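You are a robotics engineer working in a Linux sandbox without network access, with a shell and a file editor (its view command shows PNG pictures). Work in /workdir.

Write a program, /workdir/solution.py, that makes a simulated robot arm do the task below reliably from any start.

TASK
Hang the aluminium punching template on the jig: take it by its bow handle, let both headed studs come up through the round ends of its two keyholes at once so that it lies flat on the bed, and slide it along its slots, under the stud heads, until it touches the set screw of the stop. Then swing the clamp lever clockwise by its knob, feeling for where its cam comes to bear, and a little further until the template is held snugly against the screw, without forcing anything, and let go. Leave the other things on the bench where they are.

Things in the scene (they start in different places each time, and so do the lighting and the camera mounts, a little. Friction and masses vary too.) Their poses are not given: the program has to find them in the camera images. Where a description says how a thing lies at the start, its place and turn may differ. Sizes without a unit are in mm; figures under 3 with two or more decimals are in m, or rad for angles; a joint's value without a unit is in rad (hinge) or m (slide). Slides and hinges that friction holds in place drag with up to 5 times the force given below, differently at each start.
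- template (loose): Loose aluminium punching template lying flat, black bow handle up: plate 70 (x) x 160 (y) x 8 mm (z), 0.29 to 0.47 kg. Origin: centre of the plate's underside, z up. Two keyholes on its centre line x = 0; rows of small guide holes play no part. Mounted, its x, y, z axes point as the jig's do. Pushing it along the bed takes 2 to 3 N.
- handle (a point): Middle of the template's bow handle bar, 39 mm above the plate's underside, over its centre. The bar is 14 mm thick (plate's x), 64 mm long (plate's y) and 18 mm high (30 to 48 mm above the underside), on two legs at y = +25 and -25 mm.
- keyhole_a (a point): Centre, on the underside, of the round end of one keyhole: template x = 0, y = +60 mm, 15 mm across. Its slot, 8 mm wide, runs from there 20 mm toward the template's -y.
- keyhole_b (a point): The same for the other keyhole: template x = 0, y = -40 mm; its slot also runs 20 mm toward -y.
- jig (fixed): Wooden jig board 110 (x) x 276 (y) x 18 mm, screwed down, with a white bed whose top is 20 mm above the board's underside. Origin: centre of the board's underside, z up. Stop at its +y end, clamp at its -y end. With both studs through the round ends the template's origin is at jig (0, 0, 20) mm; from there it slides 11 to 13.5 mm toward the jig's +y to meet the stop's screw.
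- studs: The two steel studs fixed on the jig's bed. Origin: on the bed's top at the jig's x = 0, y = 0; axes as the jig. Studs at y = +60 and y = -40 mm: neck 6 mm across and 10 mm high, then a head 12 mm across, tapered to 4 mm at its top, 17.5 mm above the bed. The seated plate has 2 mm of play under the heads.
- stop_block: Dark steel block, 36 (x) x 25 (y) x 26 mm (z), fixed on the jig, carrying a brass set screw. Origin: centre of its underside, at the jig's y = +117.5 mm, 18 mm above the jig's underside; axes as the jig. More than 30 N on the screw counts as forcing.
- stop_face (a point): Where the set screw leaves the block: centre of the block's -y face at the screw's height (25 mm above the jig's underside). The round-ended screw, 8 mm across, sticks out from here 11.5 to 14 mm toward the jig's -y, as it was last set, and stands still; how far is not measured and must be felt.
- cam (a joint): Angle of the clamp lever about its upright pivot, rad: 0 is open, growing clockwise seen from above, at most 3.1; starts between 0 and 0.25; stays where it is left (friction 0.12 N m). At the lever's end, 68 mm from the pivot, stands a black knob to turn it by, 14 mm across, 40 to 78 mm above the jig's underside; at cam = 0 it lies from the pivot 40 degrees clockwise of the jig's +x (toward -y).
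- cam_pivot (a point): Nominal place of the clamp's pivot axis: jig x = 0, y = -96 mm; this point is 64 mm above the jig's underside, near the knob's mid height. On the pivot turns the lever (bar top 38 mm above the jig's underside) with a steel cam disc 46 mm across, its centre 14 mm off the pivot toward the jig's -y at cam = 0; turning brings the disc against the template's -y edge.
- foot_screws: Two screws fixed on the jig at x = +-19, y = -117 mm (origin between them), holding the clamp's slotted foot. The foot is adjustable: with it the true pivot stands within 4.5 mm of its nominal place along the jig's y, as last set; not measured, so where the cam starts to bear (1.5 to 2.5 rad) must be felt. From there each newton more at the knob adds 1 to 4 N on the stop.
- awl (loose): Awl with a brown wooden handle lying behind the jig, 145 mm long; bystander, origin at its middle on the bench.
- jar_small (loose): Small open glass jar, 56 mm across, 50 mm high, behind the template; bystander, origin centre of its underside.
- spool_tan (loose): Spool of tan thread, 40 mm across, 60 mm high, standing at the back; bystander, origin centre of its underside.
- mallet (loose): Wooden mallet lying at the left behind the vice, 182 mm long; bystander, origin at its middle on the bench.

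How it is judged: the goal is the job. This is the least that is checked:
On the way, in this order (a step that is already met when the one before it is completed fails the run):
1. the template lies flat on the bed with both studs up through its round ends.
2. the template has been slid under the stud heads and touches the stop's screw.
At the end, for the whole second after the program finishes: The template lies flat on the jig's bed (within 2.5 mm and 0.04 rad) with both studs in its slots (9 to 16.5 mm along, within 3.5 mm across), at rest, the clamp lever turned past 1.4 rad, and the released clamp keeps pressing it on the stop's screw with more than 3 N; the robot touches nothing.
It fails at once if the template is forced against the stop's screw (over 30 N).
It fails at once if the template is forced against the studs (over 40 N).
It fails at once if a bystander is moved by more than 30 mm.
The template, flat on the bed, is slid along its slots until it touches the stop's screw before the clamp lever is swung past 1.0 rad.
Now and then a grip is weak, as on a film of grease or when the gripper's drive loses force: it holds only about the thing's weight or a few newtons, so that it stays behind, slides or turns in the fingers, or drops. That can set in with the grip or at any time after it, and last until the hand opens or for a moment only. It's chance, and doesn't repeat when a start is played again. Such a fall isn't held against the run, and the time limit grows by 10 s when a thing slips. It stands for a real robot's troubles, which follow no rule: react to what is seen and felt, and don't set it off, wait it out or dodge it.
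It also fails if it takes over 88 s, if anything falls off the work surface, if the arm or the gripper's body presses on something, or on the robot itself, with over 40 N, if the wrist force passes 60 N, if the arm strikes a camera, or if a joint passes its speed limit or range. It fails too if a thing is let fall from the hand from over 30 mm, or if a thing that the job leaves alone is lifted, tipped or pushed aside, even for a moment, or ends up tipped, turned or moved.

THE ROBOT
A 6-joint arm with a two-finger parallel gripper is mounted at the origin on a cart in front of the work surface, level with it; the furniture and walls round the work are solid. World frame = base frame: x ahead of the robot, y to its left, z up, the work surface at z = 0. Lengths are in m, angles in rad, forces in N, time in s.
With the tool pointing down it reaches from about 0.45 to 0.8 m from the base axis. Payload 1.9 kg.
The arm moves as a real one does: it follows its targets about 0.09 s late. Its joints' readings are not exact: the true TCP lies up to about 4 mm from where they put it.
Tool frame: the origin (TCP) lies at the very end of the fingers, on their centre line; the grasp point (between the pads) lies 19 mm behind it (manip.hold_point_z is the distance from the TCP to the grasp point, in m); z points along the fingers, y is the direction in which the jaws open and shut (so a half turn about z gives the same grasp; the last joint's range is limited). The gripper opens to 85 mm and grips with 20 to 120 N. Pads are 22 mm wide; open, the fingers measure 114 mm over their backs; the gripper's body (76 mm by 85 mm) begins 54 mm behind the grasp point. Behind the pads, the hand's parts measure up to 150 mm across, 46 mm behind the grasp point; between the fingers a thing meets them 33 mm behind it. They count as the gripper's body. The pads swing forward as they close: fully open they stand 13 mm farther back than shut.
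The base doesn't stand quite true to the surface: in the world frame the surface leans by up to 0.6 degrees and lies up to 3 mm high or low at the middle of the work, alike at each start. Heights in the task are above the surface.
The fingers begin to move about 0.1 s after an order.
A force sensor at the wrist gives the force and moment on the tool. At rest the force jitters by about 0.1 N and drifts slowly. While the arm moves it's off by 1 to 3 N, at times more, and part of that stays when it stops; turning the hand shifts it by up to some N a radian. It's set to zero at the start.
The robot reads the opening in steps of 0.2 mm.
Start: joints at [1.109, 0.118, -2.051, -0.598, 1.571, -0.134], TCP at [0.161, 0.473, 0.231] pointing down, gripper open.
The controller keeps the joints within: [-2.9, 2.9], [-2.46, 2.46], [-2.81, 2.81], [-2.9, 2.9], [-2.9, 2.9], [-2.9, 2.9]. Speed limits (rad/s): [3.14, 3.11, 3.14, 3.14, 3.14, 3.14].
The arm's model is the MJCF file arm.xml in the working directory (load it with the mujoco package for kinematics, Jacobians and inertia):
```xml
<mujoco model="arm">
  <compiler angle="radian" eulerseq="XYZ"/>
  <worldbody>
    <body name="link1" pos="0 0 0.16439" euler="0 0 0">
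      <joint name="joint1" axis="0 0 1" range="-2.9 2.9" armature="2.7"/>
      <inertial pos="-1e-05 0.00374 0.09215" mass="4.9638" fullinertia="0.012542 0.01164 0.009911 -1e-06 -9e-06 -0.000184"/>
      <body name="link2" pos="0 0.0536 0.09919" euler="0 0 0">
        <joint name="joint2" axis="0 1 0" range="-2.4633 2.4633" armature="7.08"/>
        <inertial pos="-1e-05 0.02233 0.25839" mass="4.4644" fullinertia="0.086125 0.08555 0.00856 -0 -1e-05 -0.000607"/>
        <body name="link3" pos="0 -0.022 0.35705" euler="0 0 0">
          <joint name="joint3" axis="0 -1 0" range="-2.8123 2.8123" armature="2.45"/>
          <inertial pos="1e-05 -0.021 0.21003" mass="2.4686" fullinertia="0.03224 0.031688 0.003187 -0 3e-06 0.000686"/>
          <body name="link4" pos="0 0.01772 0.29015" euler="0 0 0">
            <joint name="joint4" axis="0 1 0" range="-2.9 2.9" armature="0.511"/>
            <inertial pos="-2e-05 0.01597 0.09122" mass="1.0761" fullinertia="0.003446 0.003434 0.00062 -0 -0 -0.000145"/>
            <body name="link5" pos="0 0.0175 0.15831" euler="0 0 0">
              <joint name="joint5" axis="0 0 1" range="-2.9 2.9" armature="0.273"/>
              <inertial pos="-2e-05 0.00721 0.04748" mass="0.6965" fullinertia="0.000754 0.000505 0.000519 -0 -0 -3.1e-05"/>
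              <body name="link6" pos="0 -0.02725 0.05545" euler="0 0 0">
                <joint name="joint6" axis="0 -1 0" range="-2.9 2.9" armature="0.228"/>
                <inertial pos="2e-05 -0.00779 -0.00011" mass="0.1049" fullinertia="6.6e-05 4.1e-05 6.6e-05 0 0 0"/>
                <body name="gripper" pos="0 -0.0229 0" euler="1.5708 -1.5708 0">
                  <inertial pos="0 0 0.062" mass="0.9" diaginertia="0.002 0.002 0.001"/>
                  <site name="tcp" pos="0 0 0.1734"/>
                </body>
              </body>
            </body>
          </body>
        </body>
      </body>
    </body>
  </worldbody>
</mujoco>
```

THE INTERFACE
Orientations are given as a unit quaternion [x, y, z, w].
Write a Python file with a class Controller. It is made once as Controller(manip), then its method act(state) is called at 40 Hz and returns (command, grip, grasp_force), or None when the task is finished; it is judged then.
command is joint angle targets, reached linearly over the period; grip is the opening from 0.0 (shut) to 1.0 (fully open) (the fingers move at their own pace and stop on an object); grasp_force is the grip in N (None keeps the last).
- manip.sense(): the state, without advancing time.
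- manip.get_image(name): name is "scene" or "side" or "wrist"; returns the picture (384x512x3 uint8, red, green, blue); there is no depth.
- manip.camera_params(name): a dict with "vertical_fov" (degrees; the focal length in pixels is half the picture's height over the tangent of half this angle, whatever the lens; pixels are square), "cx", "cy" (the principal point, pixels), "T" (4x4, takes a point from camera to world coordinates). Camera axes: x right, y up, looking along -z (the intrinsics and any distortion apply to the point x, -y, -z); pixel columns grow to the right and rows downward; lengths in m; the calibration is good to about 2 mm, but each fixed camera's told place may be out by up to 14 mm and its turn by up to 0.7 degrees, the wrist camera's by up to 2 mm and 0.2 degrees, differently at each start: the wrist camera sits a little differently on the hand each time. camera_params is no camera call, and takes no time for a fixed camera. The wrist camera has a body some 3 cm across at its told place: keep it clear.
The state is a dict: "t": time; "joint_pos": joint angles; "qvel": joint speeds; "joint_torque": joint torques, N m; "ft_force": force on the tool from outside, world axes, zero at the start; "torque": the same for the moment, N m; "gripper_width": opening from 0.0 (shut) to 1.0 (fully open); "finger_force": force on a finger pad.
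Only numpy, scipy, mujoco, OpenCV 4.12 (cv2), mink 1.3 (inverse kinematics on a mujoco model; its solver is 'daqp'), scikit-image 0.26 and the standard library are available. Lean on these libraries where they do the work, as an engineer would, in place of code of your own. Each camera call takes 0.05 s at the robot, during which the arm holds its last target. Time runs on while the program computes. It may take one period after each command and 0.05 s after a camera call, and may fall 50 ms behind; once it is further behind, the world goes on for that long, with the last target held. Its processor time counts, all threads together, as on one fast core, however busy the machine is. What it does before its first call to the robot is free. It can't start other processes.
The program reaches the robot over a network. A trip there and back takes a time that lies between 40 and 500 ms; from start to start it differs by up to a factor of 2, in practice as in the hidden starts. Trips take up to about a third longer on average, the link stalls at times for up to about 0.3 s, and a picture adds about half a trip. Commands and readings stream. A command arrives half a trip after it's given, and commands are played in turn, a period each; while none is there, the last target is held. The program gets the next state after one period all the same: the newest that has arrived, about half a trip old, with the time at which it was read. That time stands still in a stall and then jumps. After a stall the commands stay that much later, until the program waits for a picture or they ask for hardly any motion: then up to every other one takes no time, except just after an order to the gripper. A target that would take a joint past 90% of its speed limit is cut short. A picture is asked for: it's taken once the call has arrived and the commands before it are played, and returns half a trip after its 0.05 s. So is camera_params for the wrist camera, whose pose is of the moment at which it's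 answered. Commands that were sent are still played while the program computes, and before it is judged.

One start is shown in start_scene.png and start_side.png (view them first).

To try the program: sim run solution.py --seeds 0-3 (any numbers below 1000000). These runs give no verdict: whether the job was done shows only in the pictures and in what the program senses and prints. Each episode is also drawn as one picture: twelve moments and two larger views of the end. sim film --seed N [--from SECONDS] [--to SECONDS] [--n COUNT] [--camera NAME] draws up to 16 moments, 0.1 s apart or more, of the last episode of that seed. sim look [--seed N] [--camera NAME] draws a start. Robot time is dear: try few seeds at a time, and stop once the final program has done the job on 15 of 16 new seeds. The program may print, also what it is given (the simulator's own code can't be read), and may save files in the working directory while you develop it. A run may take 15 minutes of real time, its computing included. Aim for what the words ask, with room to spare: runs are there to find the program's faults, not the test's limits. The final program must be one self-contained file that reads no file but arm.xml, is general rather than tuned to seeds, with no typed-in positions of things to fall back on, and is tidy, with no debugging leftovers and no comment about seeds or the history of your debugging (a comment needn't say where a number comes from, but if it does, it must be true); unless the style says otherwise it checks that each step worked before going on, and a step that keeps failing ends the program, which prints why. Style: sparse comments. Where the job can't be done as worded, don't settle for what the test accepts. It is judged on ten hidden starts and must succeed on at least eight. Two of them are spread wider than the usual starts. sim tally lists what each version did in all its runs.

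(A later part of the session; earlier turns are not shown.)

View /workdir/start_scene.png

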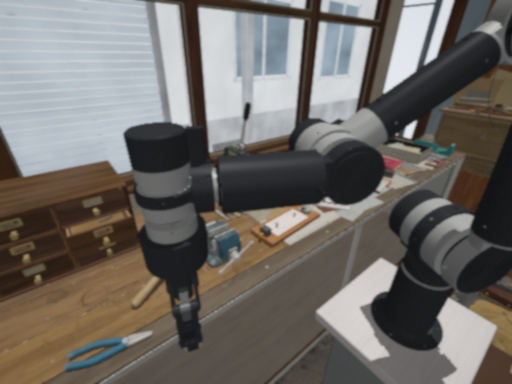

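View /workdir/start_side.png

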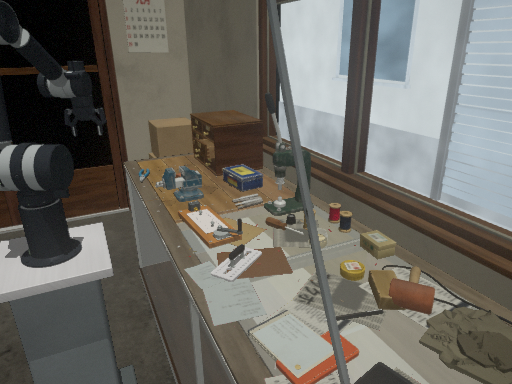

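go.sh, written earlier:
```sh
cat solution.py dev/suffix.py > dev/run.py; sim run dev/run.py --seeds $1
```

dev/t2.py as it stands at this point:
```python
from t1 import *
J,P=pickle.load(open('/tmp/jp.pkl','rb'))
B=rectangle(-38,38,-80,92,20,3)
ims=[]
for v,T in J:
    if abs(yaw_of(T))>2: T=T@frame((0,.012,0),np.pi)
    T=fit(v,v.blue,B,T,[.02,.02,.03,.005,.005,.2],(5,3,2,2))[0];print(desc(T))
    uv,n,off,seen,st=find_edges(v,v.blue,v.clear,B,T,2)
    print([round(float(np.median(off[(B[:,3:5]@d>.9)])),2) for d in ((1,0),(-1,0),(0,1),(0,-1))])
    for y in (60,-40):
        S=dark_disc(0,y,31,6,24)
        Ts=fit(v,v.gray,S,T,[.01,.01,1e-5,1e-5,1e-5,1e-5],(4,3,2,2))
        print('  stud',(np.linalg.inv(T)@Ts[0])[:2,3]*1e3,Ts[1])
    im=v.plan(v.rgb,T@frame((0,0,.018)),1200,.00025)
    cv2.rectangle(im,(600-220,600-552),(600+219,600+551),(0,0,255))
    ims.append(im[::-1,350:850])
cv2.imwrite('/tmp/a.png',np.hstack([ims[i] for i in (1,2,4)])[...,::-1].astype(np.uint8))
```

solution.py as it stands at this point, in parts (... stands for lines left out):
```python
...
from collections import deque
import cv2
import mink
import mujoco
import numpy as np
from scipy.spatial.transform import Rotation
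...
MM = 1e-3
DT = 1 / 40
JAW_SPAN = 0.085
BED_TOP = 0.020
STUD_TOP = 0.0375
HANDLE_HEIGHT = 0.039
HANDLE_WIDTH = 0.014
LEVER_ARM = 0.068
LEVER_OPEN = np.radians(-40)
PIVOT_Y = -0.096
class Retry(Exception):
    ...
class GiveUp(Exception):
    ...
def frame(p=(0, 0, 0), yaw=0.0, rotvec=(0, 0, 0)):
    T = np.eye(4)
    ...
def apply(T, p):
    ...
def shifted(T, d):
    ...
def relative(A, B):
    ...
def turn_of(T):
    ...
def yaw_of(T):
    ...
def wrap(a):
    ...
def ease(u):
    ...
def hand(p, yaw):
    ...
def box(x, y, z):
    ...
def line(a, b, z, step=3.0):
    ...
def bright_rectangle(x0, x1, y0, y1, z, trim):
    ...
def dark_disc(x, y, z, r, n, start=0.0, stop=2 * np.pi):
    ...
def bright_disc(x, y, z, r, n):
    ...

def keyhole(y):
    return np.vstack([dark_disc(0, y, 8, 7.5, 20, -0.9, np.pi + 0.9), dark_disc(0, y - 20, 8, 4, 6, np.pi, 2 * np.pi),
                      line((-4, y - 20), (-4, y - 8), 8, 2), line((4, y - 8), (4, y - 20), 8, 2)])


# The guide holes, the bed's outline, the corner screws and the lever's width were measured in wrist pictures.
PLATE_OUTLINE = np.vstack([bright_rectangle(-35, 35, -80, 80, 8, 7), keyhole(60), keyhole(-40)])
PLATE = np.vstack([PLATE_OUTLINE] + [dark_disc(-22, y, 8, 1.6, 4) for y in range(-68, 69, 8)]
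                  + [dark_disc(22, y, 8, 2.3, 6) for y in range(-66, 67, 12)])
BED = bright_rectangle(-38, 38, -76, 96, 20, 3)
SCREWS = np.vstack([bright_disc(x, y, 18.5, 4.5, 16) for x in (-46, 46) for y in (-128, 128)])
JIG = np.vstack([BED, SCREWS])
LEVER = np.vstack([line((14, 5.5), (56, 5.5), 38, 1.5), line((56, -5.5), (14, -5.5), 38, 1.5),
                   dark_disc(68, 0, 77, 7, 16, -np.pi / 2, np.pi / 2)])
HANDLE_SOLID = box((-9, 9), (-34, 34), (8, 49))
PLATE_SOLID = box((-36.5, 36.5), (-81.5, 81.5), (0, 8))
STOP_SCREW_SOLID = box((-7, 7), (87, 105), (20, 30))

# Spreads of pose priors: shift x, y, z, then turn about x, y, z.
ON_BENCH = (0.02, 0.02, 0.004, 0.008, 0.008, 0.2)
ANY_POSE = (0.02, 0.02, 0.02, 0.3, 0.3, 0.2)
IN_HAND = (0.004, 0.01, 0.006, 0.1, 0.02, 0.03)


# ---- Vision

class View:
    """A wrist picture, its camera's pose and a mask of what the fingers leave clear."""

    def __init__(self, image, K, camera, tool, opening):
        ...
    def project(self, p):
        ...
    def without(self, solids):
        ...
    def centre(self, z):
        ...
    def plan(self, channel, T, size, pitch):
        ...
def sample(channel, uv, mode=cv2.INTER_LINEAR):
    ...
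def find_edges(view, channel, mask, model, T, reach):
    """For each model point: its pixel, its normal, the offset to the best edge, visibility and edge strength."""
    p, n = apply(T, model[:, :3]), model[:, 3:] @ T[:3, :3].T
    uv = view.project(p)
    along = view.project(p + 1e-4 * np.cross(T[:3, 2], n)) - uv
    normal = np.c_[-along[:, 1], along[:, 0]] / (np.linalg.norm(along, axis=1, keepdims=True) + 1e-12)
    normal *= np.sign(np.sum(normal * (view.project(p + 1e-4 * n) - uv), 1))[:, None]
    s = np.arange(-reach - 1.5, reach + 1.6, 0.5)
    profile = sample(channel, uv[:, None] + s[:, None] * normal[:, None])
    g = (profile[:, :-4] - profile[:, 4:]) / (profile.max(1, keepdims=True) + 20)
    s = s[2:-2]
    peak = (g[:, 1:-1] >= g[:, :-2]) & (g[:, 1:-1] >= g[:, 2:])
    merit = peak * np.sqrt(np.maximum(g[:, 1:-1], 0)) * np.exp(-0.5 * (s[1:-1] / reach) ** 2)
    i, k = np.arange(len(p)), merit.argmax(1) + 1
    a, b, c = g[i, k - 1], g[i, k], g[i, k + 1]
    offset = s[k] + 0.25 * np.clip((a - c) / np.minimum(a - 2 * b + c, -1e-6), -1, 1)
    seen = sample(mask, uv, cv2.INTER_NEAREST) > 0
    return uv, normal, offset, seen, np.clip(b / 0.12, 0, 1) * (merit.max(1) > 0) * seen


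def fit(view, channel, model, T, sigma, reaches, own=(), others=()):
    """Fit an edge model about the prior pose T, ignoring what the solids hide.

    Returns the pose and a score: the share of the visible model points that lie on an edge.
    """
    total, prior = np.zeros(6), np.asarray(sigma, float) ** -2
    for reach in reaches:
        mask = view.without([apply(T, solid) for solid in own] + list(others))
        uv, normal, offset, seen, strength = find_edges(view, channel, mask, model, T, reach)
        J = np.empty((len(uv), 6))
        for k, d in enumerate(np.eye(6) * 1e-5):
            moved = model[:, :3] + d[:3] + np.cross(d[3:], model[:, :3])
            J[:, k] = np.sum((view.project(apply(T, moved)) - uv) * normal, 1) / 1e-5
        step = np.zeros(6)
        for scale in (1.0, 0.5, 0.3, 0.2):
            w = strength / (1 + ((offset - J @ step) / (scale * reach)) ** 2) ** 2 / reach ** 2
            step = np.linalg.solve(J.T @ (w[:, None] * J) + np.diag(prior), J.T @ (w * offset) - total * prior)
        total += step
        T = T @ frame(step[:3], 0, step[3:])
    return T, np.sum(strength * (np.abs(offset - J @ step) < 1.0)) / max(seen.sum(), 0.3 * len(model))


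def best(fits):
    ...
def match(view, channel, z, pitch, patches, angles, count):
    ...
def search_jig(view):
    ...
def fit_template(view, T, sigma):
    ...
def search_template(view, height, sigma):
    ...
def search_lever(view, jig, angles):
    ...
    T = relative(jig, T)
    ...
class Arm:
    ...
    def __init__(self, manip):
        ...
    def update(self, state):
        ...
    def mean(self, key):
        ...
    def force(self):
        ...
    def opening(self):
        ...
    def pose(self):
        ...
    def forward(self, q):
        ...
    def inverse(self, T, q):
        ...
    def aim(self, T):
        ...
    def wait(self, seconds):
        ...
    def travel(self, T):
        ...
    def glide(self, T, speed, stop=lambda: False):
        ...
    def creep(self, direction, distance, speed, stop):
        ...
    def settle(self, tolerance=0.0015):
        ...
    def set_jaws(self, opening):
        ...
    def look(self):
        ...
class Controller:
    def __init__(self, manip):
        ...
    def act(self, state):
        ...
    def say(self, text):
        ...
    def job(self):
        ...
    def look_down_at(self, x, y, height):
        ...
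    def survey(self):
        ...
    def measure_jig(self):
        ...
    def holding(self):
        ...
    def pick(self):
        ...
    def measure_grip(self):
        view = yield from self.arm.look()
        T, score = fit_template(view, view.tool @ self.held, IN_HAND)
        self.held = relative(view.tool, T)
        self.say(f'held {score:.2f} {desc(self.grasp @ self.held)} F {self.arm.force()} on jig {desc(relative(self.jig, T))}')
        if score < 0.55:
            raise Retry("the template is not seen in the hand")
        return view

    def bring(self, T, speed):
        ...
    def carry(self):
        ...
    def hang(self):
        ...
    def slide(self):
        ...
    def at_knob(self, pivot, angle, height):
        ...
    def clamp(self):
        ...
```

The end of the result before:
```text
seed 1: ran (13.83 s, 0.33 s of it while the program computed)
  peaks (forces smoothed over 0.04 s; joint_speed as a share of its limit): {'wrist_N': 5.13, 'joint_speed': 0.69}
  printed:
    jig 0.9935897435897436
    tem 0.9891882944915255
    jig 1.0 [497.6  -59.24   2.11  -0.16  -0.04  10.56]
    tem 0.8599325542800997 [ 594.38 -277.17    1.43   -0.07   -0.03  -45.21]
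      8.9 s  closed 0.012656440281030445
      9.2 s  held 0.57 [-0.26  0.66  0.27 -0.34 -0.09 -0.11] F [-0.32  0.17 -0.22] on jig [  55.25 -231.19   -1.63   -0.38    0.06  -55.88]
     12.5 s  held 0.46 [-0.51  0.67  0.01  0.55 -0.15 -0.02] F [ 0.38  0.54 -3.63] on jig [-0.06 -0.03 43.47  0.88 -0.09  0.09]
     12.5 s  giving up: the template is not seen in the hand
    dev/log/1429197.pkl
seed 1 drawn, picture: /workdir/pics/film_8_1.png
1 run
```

```bash
cd /workdir; cat > dev/lib.py <<'E'
import sys,pickle,glob,os;sys.path.insert(0,'/workdir')
from solution import *
np.set_printoptions(precision=2, suppress=True, linewidth=160)
def desc(T): return np.r_[T[:3,3]*1e3,np.degrees([T[2,1],-T[2,0],yaw_of(T)])].round(2)
def load(n=None):
    f=f'dev/log/{n}.pkl' if n else max(glob.glob('dev/log/*'),key=os.path.getmtime)
    return pickle.load(open(f,'rb'))
def sheet(D,idx=None,out='/tmp/a.png',cols=3,k=1):
    ims=[]
    for i,a in enumerate(D['views']):
        if idx is not None and i not in idx: continue
        v=View(*a);im=a[0].copy()
        cv2.drawContours(im,cv2.findContours(v.clear,cv2.RETR_LIST,cv2.CHAIN_APPROX_NONE)[0],-1,(0,255,0))
        cv2.putText(im,str(i),(8,25),0,.8,(255,0,0),2);ims.append(cv2.resize(im,None,fx=k,fy=k,interpolation=cv2.INTER_CUBIC))
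    while len(ims)%cols: ims.append(ims[0]*0)
    cv2.imwrite(out,np.vstack([np.hstack(ims[i:i+cols]) for i in range(0,len(ims),cols)])[...,::-1])
E
PYTHONPATH=dev python -c "
from lib import *
sheet(load(),[1,2,3,4],cols=2,k=1.6)"
```

View /tmp/a.png

```text
Traceback (most recent call last):
  File "<string>", line 2, in <module>
    from lib import *
  File "/workdir/dev/lib.py", line 2, in <module>
    from solution import *
  File "/workdir/solution.py", line 4, in <module>
    import cv2
ModuleNotFoundError: No module named 'cv2'
```

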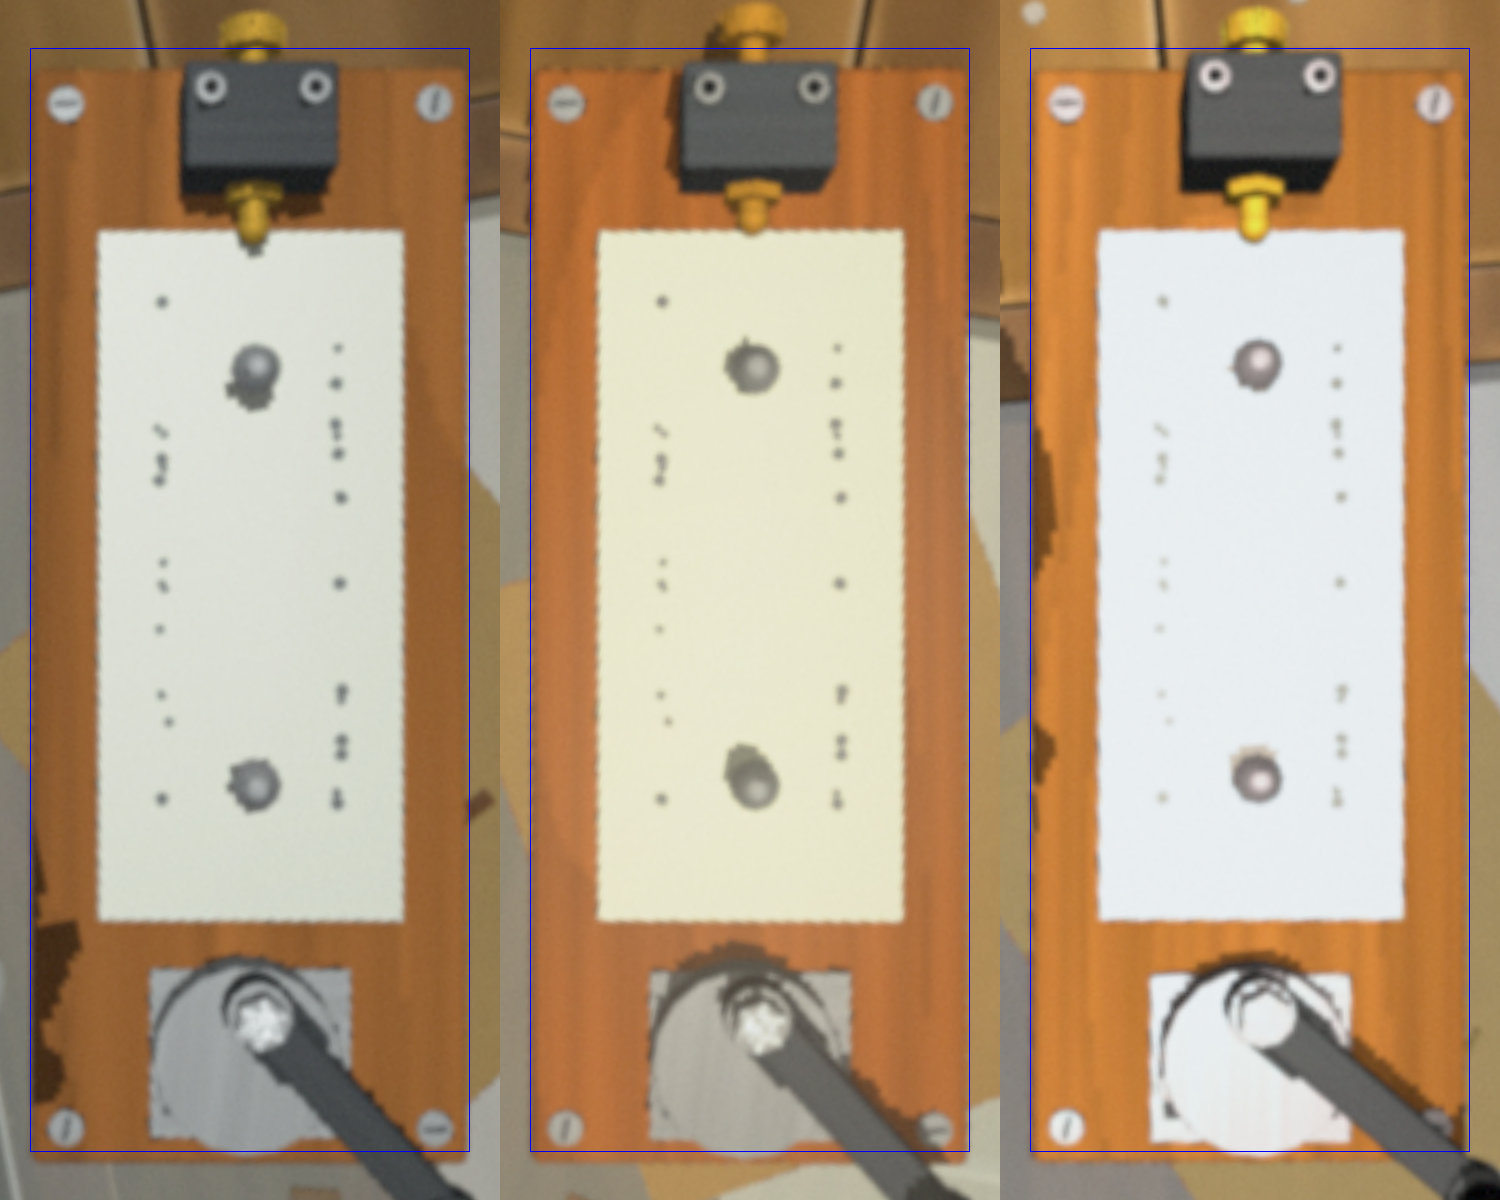

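```bash
cd /workdir; cat > dev/py <<'E'
#!/bin/sh
cd /workdir; python -c "import sys;sys.path.insert(0,'dev');from lib import *
$1"
E
chmod +x dev/py; dev/py "sheet(load(),[1,2,3,4],cols=2,k=1.6)"
```

View /tmp/a.png

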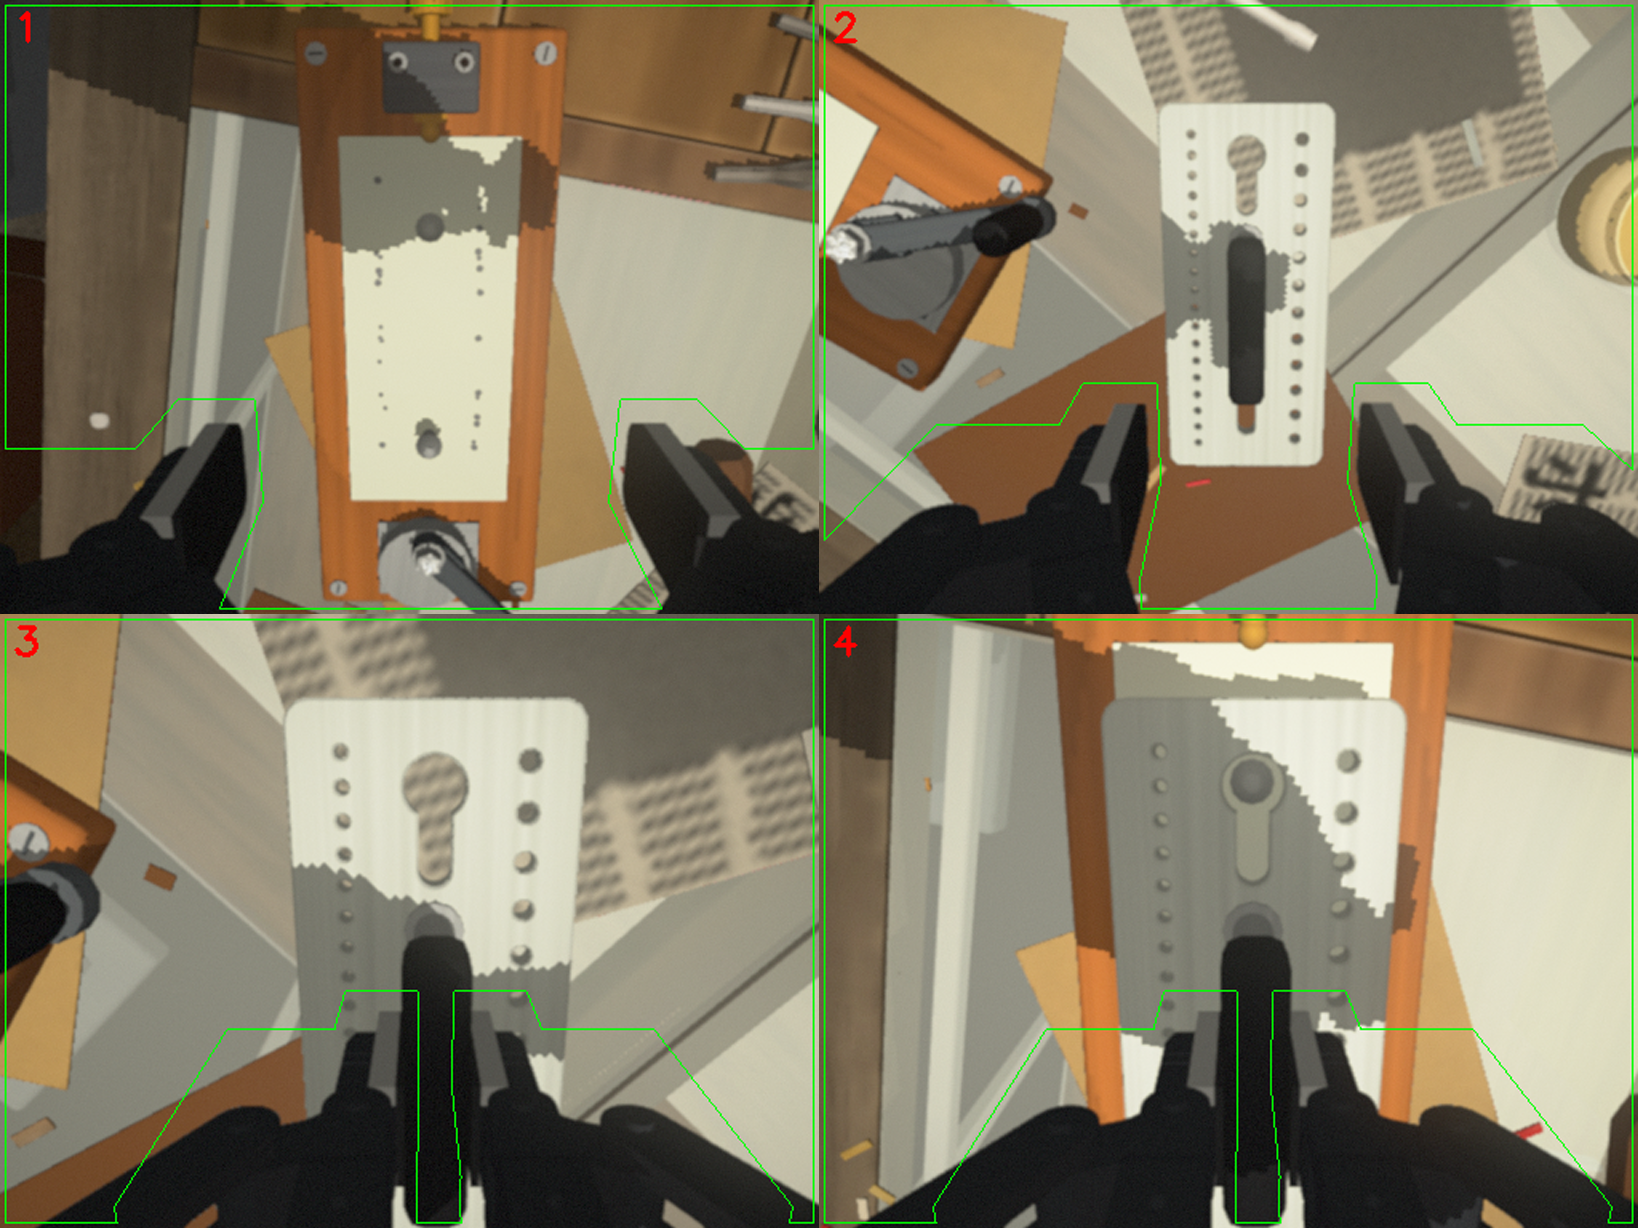

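```bash
cd /workdir; dev/py "
D=load();o=[]
for i in (3,4):
    im=D['views'][i][0][35:255,160:385];o.append(cv2.resize(np.clip((im.astype(float)-60)*1.6,0,255).astype(np.uint8),None,fx=3.6,fy=3.6,interpolation=cv2.INTER_NEAREST))
cv2.imwrite('/tmp/a.png',np.hstack(o)[...,::-1])
g=D['views'][4][0].astype(float).mean(2)
print(g[45:60,195:215].mean(1)); print(g[135:150,252:290].mean(0)); print(g[70:85,168:185].mean(0)); print(g[100:110,245:295].mean(0))
"
```

View /tmp/a.png

```text
[140.75 141.07 140.73 141.25 141.17 140.28 135.85 127.33 123.58 126.08 127.7  128.   128.2  127.93 127.98]
[123.2  123.71 123.73 124.91 125.89 127.   127.04 123.27 125.98 135.07 141.22 142.27 142.98 142.16 142.56 142.78 142.67 142.51 142.44 142.29 142.73 143.4
 142.49 142.76 143.42 143.   143.22 142.22 132.4  118.38 116.44 122.44 127.31 129.31 128.62 128.91 128.29 127.93]
[ 77.53  77.31  76.24  77.02  76.6   77.56  77.4   80.42  93.24 108.47 119.   125.16 126.29 126.38 125.47 125.67 125.96]
[128.83 128.33 129.2  128.87 125.73 119.33 117.7  126.27 139.93 143.67 143.47 135.83 118.17 101.97  97.4   98.63 100.37 101.9  103.5  106.07 109.17 112.13
 114.13 115.13 116.77 116.93 117.63 116.37 116.87 115.17 111.77 108.33 106.97 104.97 105.57 103.67 103.9  105.37 117.3  135.27 146.13 148.77 148.43 146.87
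 138.43 124.7  119.47 128.77 138.63 142.7 ]
```

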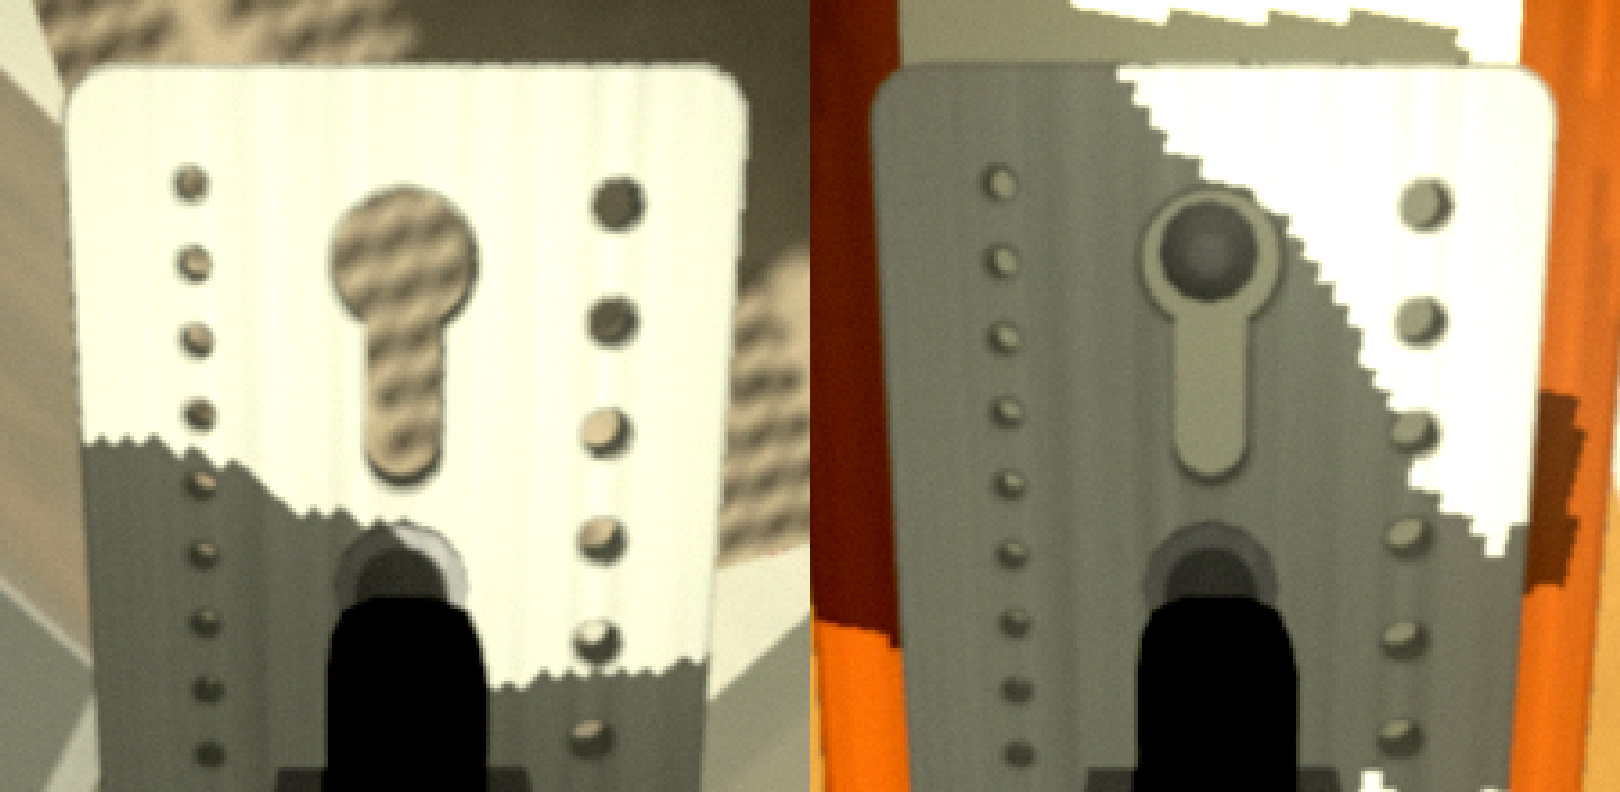

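```bash
cd /workdir; python - <<'E'
s=open('solution.py').read()
s=s.replace("np.clip(b / 0.12, 0, 1)","np.clip(b / 0.05, 0, 1)")
s=s.replace("dark_disc(0, y, 8, 7.5, 20","dark_disc(0, y, 8, 7.75, 20").replace("dark_disc(0, y - 20, 8, 4, 6","dark_disc(0, y - 20, 8, 4.25, 6")
s=s.replace("line((-4, y - 20), (-4, y - 8), 8, 2), line((4, y - 8), (4, y - 20), 8, 2)","line((-4.25, y - 20), (-4.25, y - 8), 8, 2), line((4.25, y - 8), (4.25, y - 20), 8, 2)")
s=s.replace("bright_rectangle(-35, 35, -80, 80, 8, 7)","bright_rectangle(-34.75, 34.75, -79.75, 79.75, 8, 7)")
s=s.replace("8, 1.6, 4)","8, 1.8, 4)").replace("8, 2.3, 6)","8, 2.5, 6)")
open('solution.py','w').write(s)
E
cat >> dev/lib.py <<'E'
G=hand((0,0,.039-.0187),np.pi/2)
def survey_views():
    HE=np.array([[0.0013,0.9578,0.2876,0.0739],[1.,-0.0011,-0.0008,-0.004],[-0.0004,0.2876,-0.9578,-0.1432],[0,0,0,1]])
    for f in sorted(glob.glob('dev/sv_*')):
        for im,p,st in pickle.load(open(f,'rb'))[1]:
            fl=192/np.tan(np.radians(p['vertical_fov']/2));K=np.array([[fl,0,p['cx']],[0,fl,p['cy']],[0,0,1]])
            yield View(im,K,p['T']@np.diag([1,-1,-1,1]),p['T']@np.linalg.inv(HE),.085)
E
dev/py "
D=load()
for i in (2,3,4):
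    v=View(*D['views'][i]);T=v.tool@np.linalg.inv(G)@frame((0,0,-.11*(i==2)))
    T,s=fit_template(v,T,IN_HAND);print(s,desc(G@relative(v.tool,T)))
    uv,n,off,seen,st=find_edges(v,v.gray,v.without([apply(T,HANDLE_SOLID)]),PLATE,T,2)
    x,y=PLATE[:,:2].T*1e3
    for nm,m in dict(l=x<-34,r=x>34,top=y>79,key=abs(x)<9*(abs(y)<75),sm=abs(x+22)<3*(abs(y)<75),bg=abs(x-22)<3*(abs(y)<75)).items(): print(' ',nm,np.percentile(off[m&seen],[20,50,80]),st[m&seen].mean().round(2))
for v in survey_views():
    a=search_jig(v);b=search_template(v,0,ON_BENCH);print(round(a[1],2),desc(a[0]),round(b[1],2),desc(b[0]))
"
```

```text
0.9065207264906058 [  -0.64   -1.15 -109.02   -0.12   -0.04    0.15]
  l [-2.25 -0.09  0.12] 0.71
  r [-0.28 -0.06  0.29] 0.96
  top [-0.14  0.01  0.04] 1.0
  key [-0.29 -0.07  0.29] 1.0
  sm [-0.05  0.2   0.47] 0.96
  bg [-0.46 -0.13  0.08] 1.0
0.7819996553308823 [-0.2   1.16 -0.38  1.15 -0.04 -0.02]
  l [-1.99 -1.25  0.01] 0.51
  r [-2.04 -0.18  0.37] 0.77
  top [-0.86 -0.34  0.2 ] 1.0
  key [-0.61 -0.19  0.04] 1.0
  sm [-0.49 -0.05  0.29] 0.97
  bg [-0.86 -0.63 -0.44] 0.97
0.5871141321518842 [-0.46  1.31  1.34  0.45  0.03  0.04]
  l [-1.31  0.01  0.26] 0.82
  r [-2.2  -0.15  0.09] 0.73
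  top [-2.25 -1.58 -1.47] 0.61
  key [-1.86 -1.12 -0.45] 0.87
  sm [-1.25 -0.12  0.37] 0.92
  bg [-1.63 -0.67  0.15] 0.84
0.95 [462.04 -20.96   1.36   0.     0.02  -9.31] 0.88 [ 468.36 -363.61    0.8     0.     -0.02  -71.54]
0.98 [462.2  -19.4    0.28  -0.02  -0.01  -9.26] 0.25 [ 316.39 -135.7    -0.01   -0.      0.    178.81]
0.0 [ 451.15 -368.56   -0.23   -0.      0.    -67.68] 0.85 [ 467.52 -362.88    1.9     0.04   -0.06  -71.96]
0.99 [494.86 -69.04   3.65   0.04   0.02 -10.8 ] 1.0 [ 565.51 -314.28    3.06   -0.03   -0.05  -43.82]
0.99 [495.56 -67.71   1.7    0.01  -0.04 -10.81] 0.24 [ 317.93 -137.16    0.02   -0.     -0.     -4.06]
0.0 [ 481.16 -138.05    1.46   -0.01   -0.01  169.2 ] 1.0 [ 564.53 -315.12    2.65   -0.04   -0.05  -43.77]
1.0 [496.39 -60.01   2.66   0.03  -0.    10.42] 1.0 [ 595.06 -276.87    3.14   -0.04    0.01  -45.32]
0.99 [496.92 -58.45   1.13   0.    -0.02  10.58] 0.33 [ 375.08  -35.08   -0.23   -0.01    0.01 -179.72]
1.0 [495.68 -60.96   1.59  -0.01  -0.02  10.55] 0.97 [ 594.29 -277.69    1.86    0.     -0.01  -45.37]
0.99 [ 523.3  -184.17    4.47    0.01    0.      2.14] 1.0 [ 508.22 -438.79    1.94    0.06   -0.04  -96.46]
0.99 [ 523.79 -182.72    2.67    0.01   -0.04    2.13] 0.42 [ 375.3   -54.     -0.79    0.      0.01 -179.74]
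0.99 [ 522.7  -185.34    2.7    -0.02   -0.05    2.03] 0.97 [ 507.47 -438.98    1.95    0.08   -0.03  -96.43]
0.99 [510.65 -36.71   3.14   0.03   0.01  -4.83] 0.25 [ 316.78 -114.59    0.25   -0.      0.     -2.86]
0.99 [510.89 -35.23   1.73  -0.02  -0.07  -4.79] 0.26 [327.7  -10.73   1.02  -0.     0.02   3.61]
0.0 [ 611.34 -408.49    0.     -0.     -0.      0.18] 0.98 [ 456.98 -351.16    1.09    0.05   -0.05  -95.87]
0.98 [430.18 -48.34   0.87  -0.     0.01  -9.37] 1.0 [ 557.01 -286.49    2.29   -0.03   -0.04  -61.61]
0.99 [430.77 -46.63  -0.86  -0.01  -0.01  -9.3 ] 0.27 [ 317.12  -99.98    0.64    0.     -0.   -176.15]
0.0 [ 553.63 -287.57   -0.25   -0.      0.    -65.72] 1.0 [ 556.11 -287.23    1.43   -0.05   -0.03  -61.51]
```

```bash
cd /workdir; python - <<'E'
s=open('solution.py').read()
s=s.replace("/ (scale * reach)) ** 2) ** 2","/ max(scale * reach, 1.5)) ** 2) ** 2")
s=s.replace("(np.abs(offset - J @ step) < 1.0)","(np.abs(offset - J @ step) < 1.4)")
s=s.replace("IN_HAND = (0.004, 0.01, 0.006, 0.1, 0.02, 0.03)","IN_HAND = (0.004, 0.01, 0.006, 0.1, 0.02, 0.03)\nLEVEL = (0.004, 0.004, 0.001, 0.001, 0.001, 0.02)")
s=s.replace("""        self.held = relative(view.tool, T)
""","""        print('   free', desc(self.grasp @ relative(view.tool, T)))
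        if abs(turn_of(relative(view.tool @ self.held, T))[0]) < 0.03:
            T, score = fit_template(view, view.tool @ self.held, LEVEL)
        self.held = relative(view.tool, T)
""")
open('solution.py','w').write(s)
E
dev/py "
D=load()
for i in (2,3,4):
  for sg in (IN_HAND,LEVEL):
    v=View(*D['views'][i]);T=v.tool@np.linalg.inv(G)@frame((0,0,-.11*(i==2)))
    T,s=fit_template(v,T,sg);print(s,desc(G@relative(v.tool,T)))
print([(round(search_jig(v)[1],2),round(search_template(v,0,ON_BENCH)[1],2)) for v in survey_views()])
"; sh dev/go.sh 1
```

```text
0.936471014666411 [  -0.61   -1.17 -109.22   -0.2    -0.21    0.15]
0.9331524620758244 [  -0.63   -1.18 -109.21   -0.     -0.      0.15]
0.8489981258616728 [-0.17  1.17 -0.48  1.31 -0.27 -0.01]
0.8494059843175551 [-0.19  1.    0.52  0.   -0.   -0.  ]
0.7289207009708181 [-0.52  1.22  0.54  0.98  0.09 -0.07]
0.7318424021703958 [-0.55  1.06  1.03  0.    0.   -0.15]
[(np.float64(0.98), np.float64(0.89)), (np.float64(0.99), np.float64(0.34)), (np.float64(0.0), np.float64(0.92)), (np.float64(0.99), np.float64(1.0)), (np.float64(0.99), np.float64(0.28)), (np.float64(0.0), np.float64(1.0)), (np.float64(1.0), np.float64(1.0)), (np.float64(1.0), np.float64(0.36)), (np.float64(1.0), np.float64(0.99)), (np.float64(1.0), np.float64(1.0)), (np.float64(0.99), np.float64(0.45)), (np.float64(1.0), np.float64(0.99)), (np.float64(0.99), np.float64(0.33)), (np.float64(0.99), np.float64(0.31)), (np.float64(0.0), np.float64(0.99)), (np.float64(0.99), np.float64(1.0)), (np.float64(0.99), np.float64(0.33)), (np.float64(0.0), np.float64(1.0))]
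seed 1: ran (48.97 s, 0.42 s of it while the program computed)
  peaks (forces smoothed over 0.04 s; joint_speed as a share of its limit): {'wrist_N': 18.28, 'joint_speed': 0.69}
  printed:
    jig 1.0
    tem 0.997823838056144
    jig 1.0 [497.65 -59.27   2.11  -0.24  -0.14  10.57]
    tem 0.9276626680526265 [ 594.75 -276.88    2.24    0.05   -0.08  -45.21]
      9.2 s  closed 0.012656440281030445
       free [-0.23  0.81 -1.39  1.39 -0.17 -0.03]
      9.5 s  held 0.81 [-0.28  0.66 -0.16  0.   -0.   -0.06] F [-0.89  0.59 -0.08] on jig [  55.59 -230.93   -1.7     0.06    0.23  -55.85]
       free [-0.5   0.72  0.01  0.57 -0.12 -0.02]
     12.8 s  held 0.70 [-0.51  0.66  0.38  0.   -0.   -0.03] F [ 0.15  0.61 -3.12] on jig [-0.05 -0.06 44.27 -0.01 -0.03  0.03]
      rejig 0.3939394 [-0.   -0.16 -0.09 -0.    0.   -0.  ]
       free [-0.57  0.74  0.31  0.3  -0.01 -0.09]
     13.5 s  held 0.69 [-0.57  0.7   0.57  0.   -0.   -0.1 ] F [ 0.3   0.58 -3.31] on jig [-0.15  0.13 43.73  0.01  0.   -0.03]
      rejig 0.36363637 [-0.05 -0.27 -0.07 -0.    0.   -0.  ]
     13.7 s  descend
     17.7 s  contact [-1.87  0.31  7.11]
       free [-1.63  0.15  5.84  0.13  0.37 -0.07]
     19.9 s  held 0.63 [-0.39  0.54 -0.2   0.   -0.   -0.33] F [-2.32  1.46  9.69] on jig [ 1.04 -0.4  18.31 -0.08 -0.19 -0.2 ]
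     19.9 s  slide
     25.8 s  stop [-0.5  -6.82  7.09]
       free [-1.7   2.73  6.02 -0.06  0.38 -0.04]
     28.0 s  held 0.65 [-0.25  0.47 -0.67 -0.   -0.   -0.21] F [-3.06 -5.44 16.71] on jig [ 1.31 13.12 17.85 -0.09 -0.2  -0.19]
    mounted 0.5688425215463789 [ 1.43 15.04 23.46 -0.07 -0.2  -0.23]
    lever 0.8939394 [496.86 -60.45   1.96  -0.24  -0.15  10.56] -0.09208520249170526 0.1408243306461403 0.8194444444444444 1.8696515863080996
     34.4 s  swing 0.018984660421545667
     44.5 s  bear 2.0476515863080946 9.415914221863975
    (np.float64(-0.0924847591577799), np.float64(1.9717479454728322), np.float64(0.5))
    dev/log/1439912.pkl
seed 1 drawn, picture: /workdir/pics/film_9_1.png
1 run
```

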